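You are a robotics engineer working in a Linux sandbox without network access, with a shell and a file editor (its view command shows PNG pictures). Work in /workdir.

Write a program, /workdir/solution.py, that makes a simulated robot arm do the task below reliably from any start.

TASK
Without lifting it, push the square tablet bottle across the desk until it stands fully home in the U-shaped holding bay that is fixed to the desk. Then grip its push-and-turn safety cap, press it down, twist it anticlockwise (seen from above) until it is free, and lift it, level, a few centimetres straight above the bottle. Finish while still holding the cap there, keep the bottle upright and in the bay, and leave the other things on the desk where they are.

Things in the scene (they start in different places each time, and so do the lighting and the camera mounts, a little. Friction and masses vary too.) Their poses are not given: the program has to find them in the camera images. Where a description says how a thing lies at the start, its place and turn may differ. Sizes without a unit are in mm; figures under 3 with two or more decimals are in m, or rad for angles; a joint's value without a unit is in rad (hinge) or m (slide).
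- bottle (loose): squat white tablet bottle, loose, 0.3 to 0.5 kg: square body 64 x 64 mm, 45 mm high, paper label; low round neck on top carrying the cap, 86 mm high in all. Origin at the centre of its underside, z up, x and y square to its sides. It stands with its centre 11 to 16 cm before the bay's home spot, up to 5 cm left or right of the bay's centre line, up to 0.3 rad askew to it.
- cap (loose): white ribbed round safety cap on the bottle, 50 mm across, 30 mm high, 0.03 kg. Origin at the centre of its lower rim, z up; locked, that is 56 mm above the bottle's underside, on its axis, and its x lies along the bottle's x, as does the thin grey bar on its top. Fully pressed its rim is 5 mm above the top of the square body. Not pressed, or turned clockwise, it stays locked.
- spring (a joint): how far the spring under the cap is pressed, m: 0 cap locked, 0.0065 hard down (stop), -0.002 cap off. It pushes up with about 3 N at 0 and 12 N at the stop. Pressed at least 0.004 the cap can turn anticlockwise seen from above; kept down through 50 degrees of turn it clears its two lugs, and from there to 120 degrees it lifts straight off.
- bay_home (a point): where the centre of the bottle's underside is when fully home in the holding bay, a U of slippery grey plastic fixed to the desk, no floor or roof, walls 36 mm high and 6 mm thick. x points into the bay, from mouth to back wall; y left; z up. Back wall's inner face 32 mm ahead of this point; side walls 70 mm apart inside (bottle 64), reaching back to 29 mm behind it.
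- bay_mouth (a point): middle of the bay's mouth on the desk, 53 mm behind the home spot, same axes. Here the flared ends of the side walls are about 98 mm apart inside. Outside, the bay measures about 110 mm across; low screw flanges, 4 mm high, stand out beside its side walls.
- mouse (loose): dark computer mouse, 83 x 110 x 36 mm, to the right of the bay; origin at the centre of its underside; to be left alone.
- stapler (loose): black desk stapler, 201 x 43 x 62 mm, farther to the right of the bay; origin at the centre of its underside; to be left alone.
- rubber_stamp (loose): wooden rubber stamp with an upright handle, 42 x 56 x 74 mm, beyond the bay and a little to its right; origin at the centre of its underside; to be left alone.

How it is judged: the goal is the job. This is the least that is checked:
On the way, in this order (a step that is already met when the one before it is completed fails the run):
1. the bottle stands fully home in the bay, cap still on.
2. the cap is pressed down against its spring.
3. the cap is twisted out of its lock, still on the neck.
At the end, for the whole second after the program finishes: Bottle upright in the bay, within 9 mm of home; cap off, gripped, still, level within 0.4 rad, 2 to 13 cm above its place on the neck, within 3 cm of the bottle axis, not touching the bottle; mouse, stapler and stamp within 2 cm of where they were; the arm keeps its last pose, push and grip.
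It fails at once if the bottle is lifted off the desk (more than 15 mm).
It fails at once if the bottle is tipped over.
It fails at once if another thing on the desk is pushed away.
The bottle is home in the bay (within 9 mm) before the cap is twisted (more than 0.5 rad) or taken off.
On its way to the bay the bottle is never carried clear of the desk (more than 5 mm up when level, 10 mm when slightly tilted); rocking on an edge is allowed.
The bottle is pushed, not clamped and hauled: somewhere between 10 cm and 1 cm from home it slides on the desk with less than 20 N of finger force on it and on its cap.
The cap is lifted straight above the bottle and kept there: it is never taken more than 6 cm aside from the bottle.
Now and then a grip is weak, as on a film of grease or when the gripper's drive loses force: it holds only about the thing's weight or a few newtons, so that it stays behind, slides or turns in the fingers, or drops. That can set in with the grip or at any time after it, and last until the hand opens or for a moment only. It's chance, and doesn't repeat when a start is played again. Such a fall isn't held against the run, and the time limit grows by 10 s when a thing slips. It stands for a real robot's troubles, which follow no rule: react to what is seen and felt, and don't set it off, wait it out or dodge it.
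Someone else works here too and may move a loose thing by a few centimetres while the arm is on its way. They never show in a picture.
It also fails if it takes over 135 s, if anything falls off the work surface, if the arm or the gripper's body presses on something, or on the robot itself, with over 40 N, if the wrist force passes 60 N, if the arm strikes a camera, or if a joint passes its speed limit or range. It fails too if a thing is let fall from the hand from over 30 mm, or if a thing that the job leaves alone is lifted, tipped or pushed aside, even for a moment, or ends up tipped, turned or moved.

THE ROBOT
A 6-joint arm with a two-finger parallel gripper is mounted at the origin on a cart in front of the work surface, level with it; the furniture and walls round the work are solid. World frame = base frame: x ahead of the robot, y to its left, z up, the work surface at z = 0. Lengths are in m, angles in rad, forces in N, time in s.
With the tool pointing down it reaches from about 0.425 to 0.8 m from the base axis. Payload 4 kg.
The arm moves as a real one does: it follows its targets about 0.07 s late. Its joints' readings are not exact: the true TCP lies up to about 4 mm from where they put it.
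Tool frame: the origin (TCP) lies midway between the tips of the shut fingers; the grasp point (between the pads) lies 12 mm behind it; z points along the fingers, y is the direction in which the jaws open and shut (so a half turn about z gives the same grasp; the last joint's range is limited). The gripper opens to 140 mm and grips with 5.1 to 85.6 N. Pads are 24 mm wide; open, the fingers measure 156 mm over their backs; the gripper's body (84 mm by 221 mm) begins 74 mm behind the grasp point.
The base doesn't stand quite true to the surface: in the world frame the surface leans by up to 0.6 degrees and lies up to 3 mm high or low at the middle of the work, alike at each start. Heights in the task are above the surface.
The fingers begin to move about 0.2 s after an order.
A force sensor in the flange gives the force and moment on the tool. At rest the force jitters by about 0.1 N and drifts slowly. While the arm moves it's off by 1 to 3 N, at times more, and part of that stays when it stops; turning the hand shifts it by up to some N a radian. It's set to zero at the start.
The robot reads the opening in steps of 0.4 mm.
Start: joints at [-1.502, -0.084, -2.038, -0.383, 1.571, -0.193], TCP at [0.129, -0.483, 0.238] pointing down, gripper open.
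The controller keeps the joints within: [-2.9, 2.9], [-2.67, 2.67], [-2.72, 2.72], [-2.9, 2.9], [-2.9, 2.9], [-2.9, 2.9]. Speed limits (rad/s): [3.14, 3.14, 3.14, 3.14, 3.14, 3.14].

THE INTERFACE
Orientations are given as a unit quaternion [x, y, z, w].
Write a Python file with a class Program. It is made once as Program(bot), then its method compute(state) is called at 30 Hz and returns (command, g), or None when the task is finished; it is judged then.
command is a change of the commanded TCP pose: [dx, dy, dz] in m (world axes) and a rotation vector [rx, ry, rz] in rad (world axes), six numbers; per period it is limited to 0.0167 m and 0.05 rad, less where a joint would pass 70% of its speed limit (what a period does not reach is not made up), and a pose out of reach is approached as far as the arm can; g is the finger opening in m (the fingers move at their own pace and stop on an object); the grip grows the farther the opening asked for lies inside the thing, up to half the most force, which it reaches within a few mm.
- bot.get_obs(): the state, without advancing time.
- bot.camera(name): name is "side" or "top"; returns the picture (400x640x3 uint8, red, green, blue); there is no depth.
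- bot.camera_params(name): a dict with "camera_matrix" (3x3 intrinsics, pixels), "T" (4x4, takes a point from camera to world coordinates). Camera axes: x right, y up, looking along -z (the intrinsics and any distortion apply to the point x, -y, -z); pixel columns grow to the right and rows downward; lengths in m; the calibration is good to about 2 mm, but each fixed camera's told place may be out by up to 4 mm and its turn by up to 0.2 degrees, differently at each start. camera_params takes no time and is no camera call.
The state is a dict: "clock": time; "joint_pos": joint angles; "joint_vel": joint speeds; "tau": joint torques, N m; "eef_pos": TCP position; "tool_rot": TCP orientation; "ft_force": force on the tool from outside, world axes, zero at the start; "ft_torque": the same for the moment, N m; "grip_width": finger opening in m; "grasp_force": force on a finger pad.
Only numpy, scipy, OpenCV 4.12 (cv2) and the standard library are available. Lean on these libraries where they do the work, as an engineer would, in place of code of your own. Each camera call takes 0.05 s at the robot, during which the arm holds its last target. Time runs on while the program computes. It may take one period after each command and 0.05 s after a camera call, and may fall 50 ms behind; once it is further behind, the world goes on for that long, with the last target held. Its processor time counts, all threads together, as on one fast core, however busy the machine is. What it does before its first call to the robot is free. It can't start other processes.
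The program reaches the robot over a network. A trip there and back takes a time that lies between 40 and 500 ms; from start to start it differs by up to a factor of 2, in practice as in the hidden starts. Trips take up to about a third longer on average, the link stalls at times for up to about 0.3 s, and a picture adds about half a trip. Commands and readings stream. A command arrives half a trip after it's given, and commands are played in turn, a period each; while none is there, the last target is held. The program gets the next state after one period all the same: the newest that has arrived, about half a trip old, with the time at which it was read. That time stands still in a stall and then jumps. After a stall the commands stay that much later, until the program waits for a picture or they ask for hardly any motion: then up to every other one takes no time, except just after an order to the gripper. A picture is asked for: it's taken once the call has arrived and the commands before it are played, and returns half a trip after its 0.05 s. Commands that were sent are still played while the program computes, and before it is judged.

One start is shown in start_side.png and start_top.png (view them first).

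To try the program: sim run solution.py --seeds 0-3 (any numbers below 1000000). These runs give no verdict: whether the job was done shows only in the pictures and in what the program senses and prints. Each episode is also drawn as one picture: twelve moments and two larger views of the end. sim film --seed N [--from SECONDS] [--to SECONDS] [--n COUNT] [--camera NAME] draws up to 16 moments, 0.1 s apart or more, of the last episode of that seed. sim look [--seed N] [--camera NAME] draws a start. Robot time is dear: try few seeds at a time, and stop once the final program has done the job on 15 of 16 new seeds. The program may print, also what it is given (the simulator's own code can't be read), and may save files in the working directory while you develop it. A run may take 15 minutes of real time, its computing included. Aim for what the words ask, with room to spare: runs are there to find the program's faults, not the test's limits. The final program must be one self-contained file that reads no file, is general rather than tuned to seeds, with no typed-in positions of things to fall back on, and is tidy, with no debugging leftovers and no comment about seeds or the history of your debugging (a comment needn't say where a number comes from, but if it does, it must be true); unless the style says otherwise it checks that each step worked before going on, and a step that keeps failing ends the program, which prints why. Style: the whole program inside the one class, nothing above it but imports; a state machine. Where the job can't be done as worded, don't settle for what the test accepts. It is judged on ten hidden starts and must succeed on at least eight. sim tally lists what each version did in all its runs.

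View /workdir/start_side.png

View /workdir/start_top.png

```bash
cd /workdir; ls -la; sim --help; sim run --help; sim look --help; sim film --help; nproc; python3 -c "import matplotlib"
```

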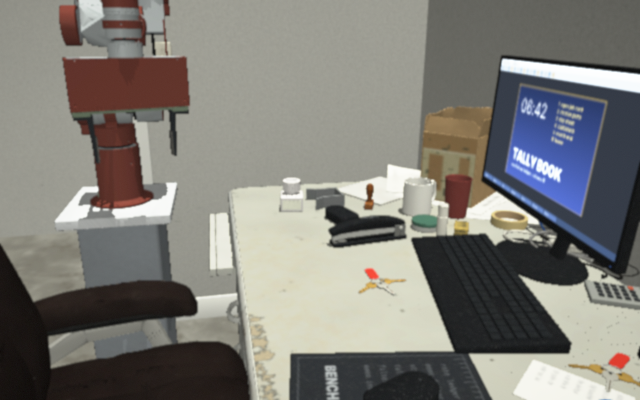

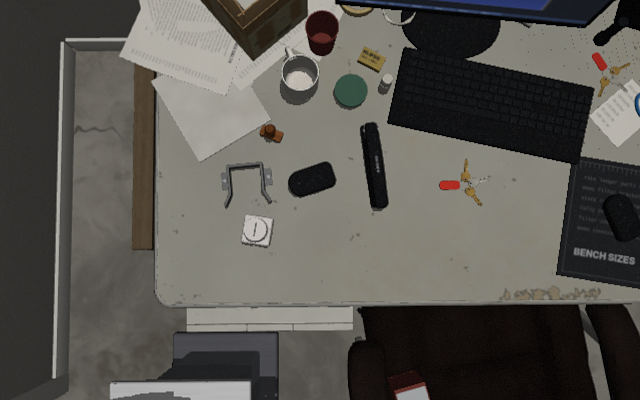

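```text
total 648
drwxr-xr-x  3 agent agent   4096 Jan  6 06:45 .
drwxr-xr-x 23 root  root    4096 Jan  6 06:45 ..
drwxr-xr-x  2 agent agent   4096 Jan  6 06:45 pics
-rw-r--r--  1 agent agent 295673 Jan  1  1970 start_side.png
-rw-r--r--  1 agent agent 349218 Jan  1  1970 start_top.png
usage: sim [-h] {run,look,film,tally} ...

positional arguments:
  {run,look,film,tally}

options:
  -h, --help            show this help message and exit
usage: sim run [-h] [--seeds SEEDS] [--film] program

positional arguments:
  program

options:
  -h, --help     show this help message and exit
  --seeds SEEDS
  --film
usage: sim look [-h] [--seed SEED] [--camera CAMERA]

options:
  -h, --help       show this help message and exit
  --seed SEED
  --camera CAMERA
usage: sim film [-h] [--seed SEED] [--from START] [--to STOP] [--n N]
                [--camera CAMERA]

options:
  -h, --help       show this help message and exit
  --seed SEED
  --from START
  --to STOP
  --n N
  --camera CAMERA
4
Traceback (most recent call last):
  File "<string>", line 1, in <module>
    import matplotlib
ModuleNotFoundError: No module named 'matplotlib'
```

```bash
cd /workdir; mkdir -p data; cat > probe.py <<'E'
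import numpy as np, cv2, pickle, os, time
class Program:
    def __init__(s,bot):
        s.bot=bot; s.n=0
    def compute(s,st):
        b=s.bot
        d={'st':st}
        for c in('top','side'):
            d[c]=[b.camera(c) for _ in range(2)]; d[c+'p']=b.camera_params(c); print(b.get_obs()['clock'])
        k=len(os.listdir('data'))
        pickle.dump(d,open('data/s%02d_%d.pk'%(k,os.getpid()),'wb'))
        np.set_printoptions(precision=4,suppress=True)
        print(st,d['topp'],d['sidep'])
        return None
E
sim run probe.py --seeds 0-1; ls data pics
```

```text
seed 0: ran (4.42 s)
  peaks (forces smoothed over 0.04 s; joint_speed as a share of its limit): {'wrist_N': 0.44, 'joint_speed': 0.0}
  printed:
    1.325
    2.875
    {'clock': 0.0, 'joint_pos': array([-1.5024, -0.0793, -2.0472, -0.3787,  1.5709, -0.1925]), 'joint_vel': array([-0.0005, -0.0028,  0.0031, -0.003 , -0.0012,  0.0001]), 'tau': array([ -0.2084, -23.1996,  25.9963,  -6.0951,  -0.0192,   0.0087]), 'eef_pos': array([ 0.1287, -0.478 ,  0.2305]), 'tool_rot': array([ 0.7931, -0.6091, -0.0061, -0.0069]), 'ft_force': array([0., 0., 0.]), 'ft_torque': array([-0.    , -0.0005,  0.0003]), 'grasp_force': 0.0, 'grip_width': 0.14052499999999998} {'camera_matrix': array([[597.5679,   0.    , 318.2724],
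           [  0.    , 597.5679, 206.8752],
           [  0.    ,   0.    ,   1.    ]]), 'T': array([[ 0.0041,  0.9963, -0.0853,  0.4501],
           [-1.    ,  0.0035, -0.0078, -0.2948],
           [-0.0075,  0.0853,  0.9963,  1.3848],
           [ 0.    ,  0.    ,  0.    ,  1.    ]])} {'camera_matrix': array([[501.8949,   0.    , 324.53  ],
           [  0.    , 501.8949, 189.6189],
           [  0.    ,   0.    ,   1.    ]]), 'T': array([[ 0.9769,  0.0793, -0.1982,  0.2869],
           [-0.2127,  0.2802, -0.9361, -1.5361],
           [-0.0187,  0.9567,  0.2906,  0.459 ],
           [ 0.    ,  0.    ,  0.    ,  1.    ]])}
seed 1: ran (3.78 s)
  peaks (forces smoothed over 0.04 s; joint_speed as a share of its limit): {'wrist_N': 0.44, 'joint_speed': 0.0}
  printed:
    1.0417
    2.2917
    {'clock': 0.0, 'joint_pos': array([-1.5024, -0.0793, -2.0472, -0.3787,  1.5709, -0.1925]), 'joint_vel': array([-0.0012, -0.0022,  0.0032, -0.0026,  0.0009,  0.001 ]), 'tau': array([ -0.2037, -23.228 ,  26.0071,  -6.0919,   0.0047,   0.0202]), 'eef_pos': array([ 0.1287, -0.478 ,  0.2305]), 'tool_rot': array([ 0.7931, -0.6091, -0.0061, -0.0069]), 'ft_force': array([0., 0., 0.]), 'ft_torque': array([0.0059, 0.0039, 0.0022]), 'grasp_force': 0.0, 'grip_width': 0.14052499999999998} {'camera_matrix': array([[597.5679,   0.    , 318.2724],
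           [  0.    , 597.5679, 206.8752],
           [  0.    ,   0.    ,   1.    ]]), 'T': array([[-0.0194,  0.998 , -0.0606,  0.4523],
           [-0.9998, -0.0195, -0.0014, -0.3062],
           [-0.0026,  0.0605,  0.9982,  1.3818],
           [ 0.    ,  0.    ,  0.    ,  1.    ]])} {'camera_matrix': array([[501.8949,   0.    , 324.53  ],
           [  0.    , 501.8949, 189.6189],
           [  0.    ,   0.    ,   1.    ]]), 'T': array([[ 0.9801,  0.0711, -0.1851,  0.3043],
           [-0.1982,  0.3144, -0.9284, -1.5311],
           [-0.0078,  0.9466,  0.3222,  0.482 ],
           [ 0.    ,  0.    ,  0.    ,  1.    ]])}
2 run
data:
s00_868.pk
s01_869.pk

pics:
```

```bash
cd /workdir; sed -i 's/range(2)/range(1)/; /print(st,/d' probe.py; sim run probe.py --seeds 2-11 | grep seed; ls data
cat > mont.py <<'E'
import pickle,glob,cv2,numpy as np
ims=[];s=[]
for f in sorted(glob.glob('data/s*.pk')):
    d=pickle.load(open(f,'rb'))
    ims.append(cv2.resize(d['top'][0][110:290,170:370,::-1],None,fx=2.4,fy=2.4,interpolation=cv2.INTER_CUBIC))
    s.append(cv2.resize(d['side'][0][140:260,230:430,::-1],None,fx=2.4,fy=2.4,interpolation=cv2.INTER_CUBIC))
cv2.imwrite('m.png',np.vstack([np.hstack(ims[i:i+4]) for i in range(0,12,4)]))
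cv2.imwrite('m2.png',np.vstack([np.hstack(s[i:i+4]) for i in range(0,12,4)]))
E
python3 mont.py
```

View /workdir/m.png

View /workdir/m2.png

```text
seed 2: ran (2.71 s)
seed 3: ran (2.33 s)
seed 4: ran (2.56 s)
seed 5: ran (2.48 s)
seed 6: ran (2.9 s)
seed 7: ran (2.81 s)
seed 8: ran (2.3 s)
seed 9: ran (2.43 s)
seed 10: ran (2.31 s)
seed 11: ran (2.4 s)
s00_868.pk
s01_869.pk
s02_913.pk
s03_911.pk
s04_918.pk
s05_915.pk
s06_946.pk
s07_949.pk
s08_952.pk
s09_955.pk
s10_978.pk
s11_986.pk
```

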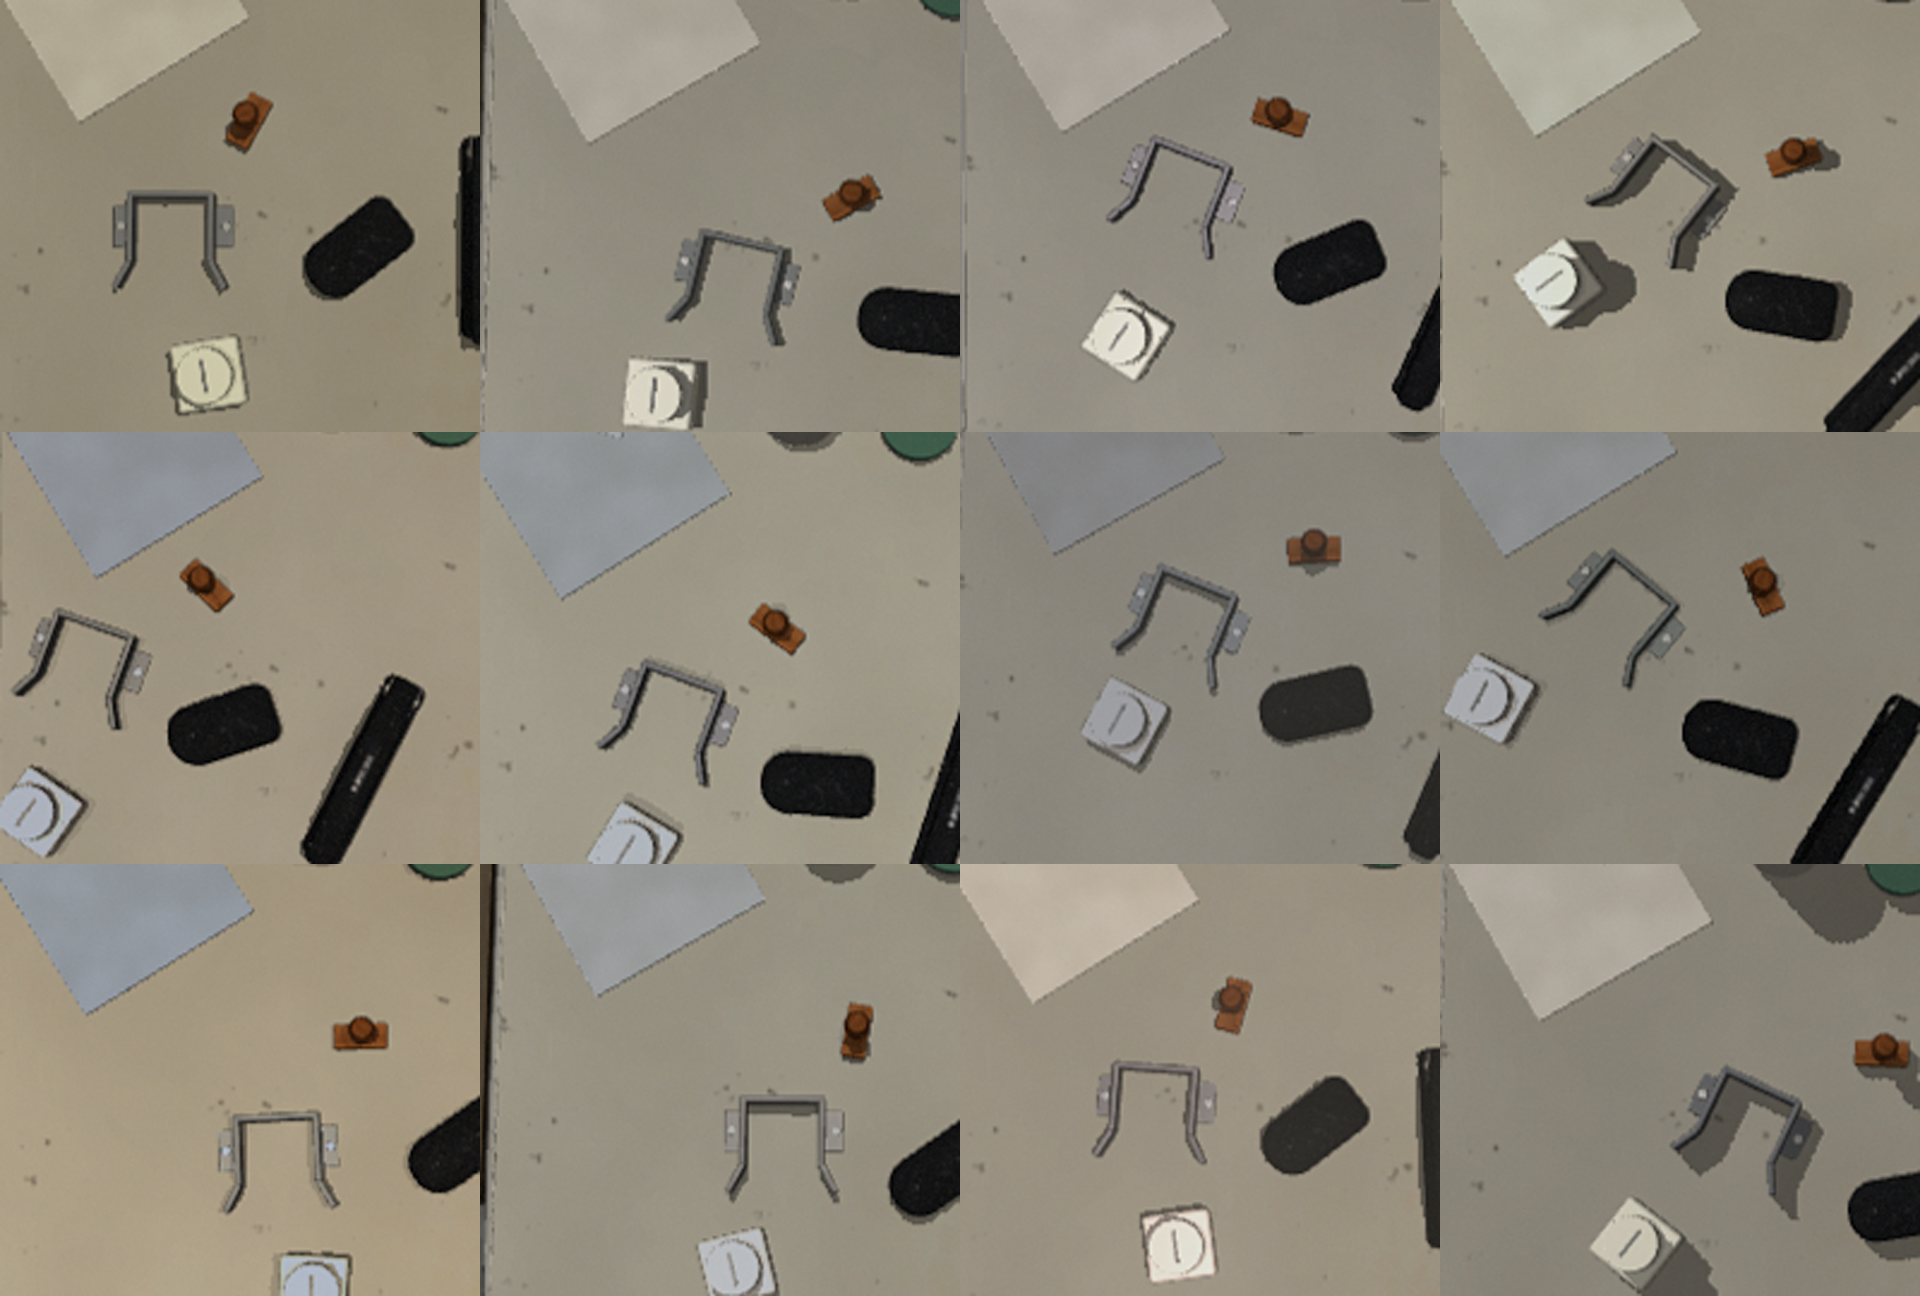

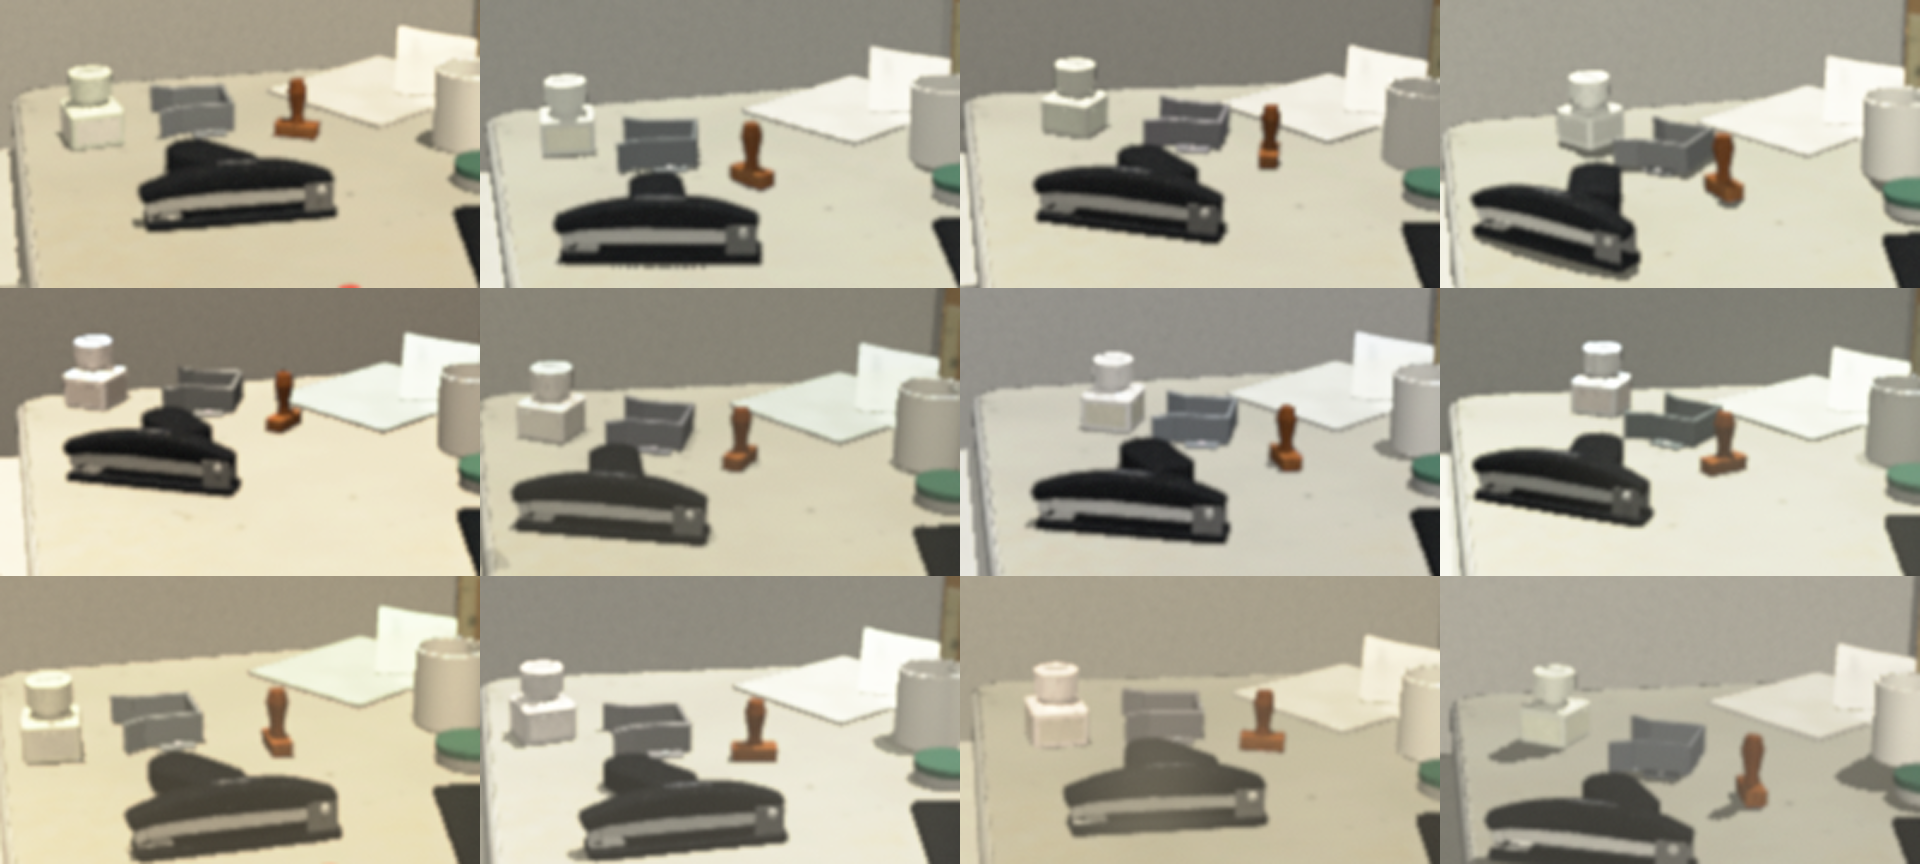

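```bash
cd /workdir; cat > rect.py <<'E'
import pickle,glob,cv2,numpy as np
def proj(p,P):
    T=p['T'];c=(P-T[:3,3])@T[:3,:3]*[1,-1,-1];u=c@p['camera_matrix'].T;return u[...,:2]/u[...,2:]
def rect(im,p,z,x0=.75,y0=.02,n=480,m=400,r=.0008):
    X,Y=np.meshgrid(x0-np.arange(n)*r,y0-np.arange(m)*r,indexing='ij')
    u=proj(p,np.dstack([X,Y,X*0+z])).astype('f4')
    return cv2.remap(im,u[...,0],u[...,1],cv2.INTER_CUBIC)
if __name__=='__main__':
  a=[];b=[]
  for f in sorted(glob.glob('data/s*.pk')):
    d=pickle.load(open(f,'rb'))
    r=rect(d['top'][0],d['topp'],.036)
    a.append(r[...,::-1]); l=np.log(r.astype('f4')+3); c=l[...,2]-(l[...,0]+l[...,1])/2
    b.append(np.clip(100+(c-np.median(c))*600,0,255).astype('u1'))
  cv2.imwrite('m.png',np.vstack([np.hstack(a[i:i+4]) for i in range(0,12,4)]))
  cv2.imwrite('m2.png',np.vstack([np.hstack(b[i:i+4]) for i in range(0,12,4)]))
E
python3 rect.py
```

View /workdir/m.png

View /workdir/m2.png

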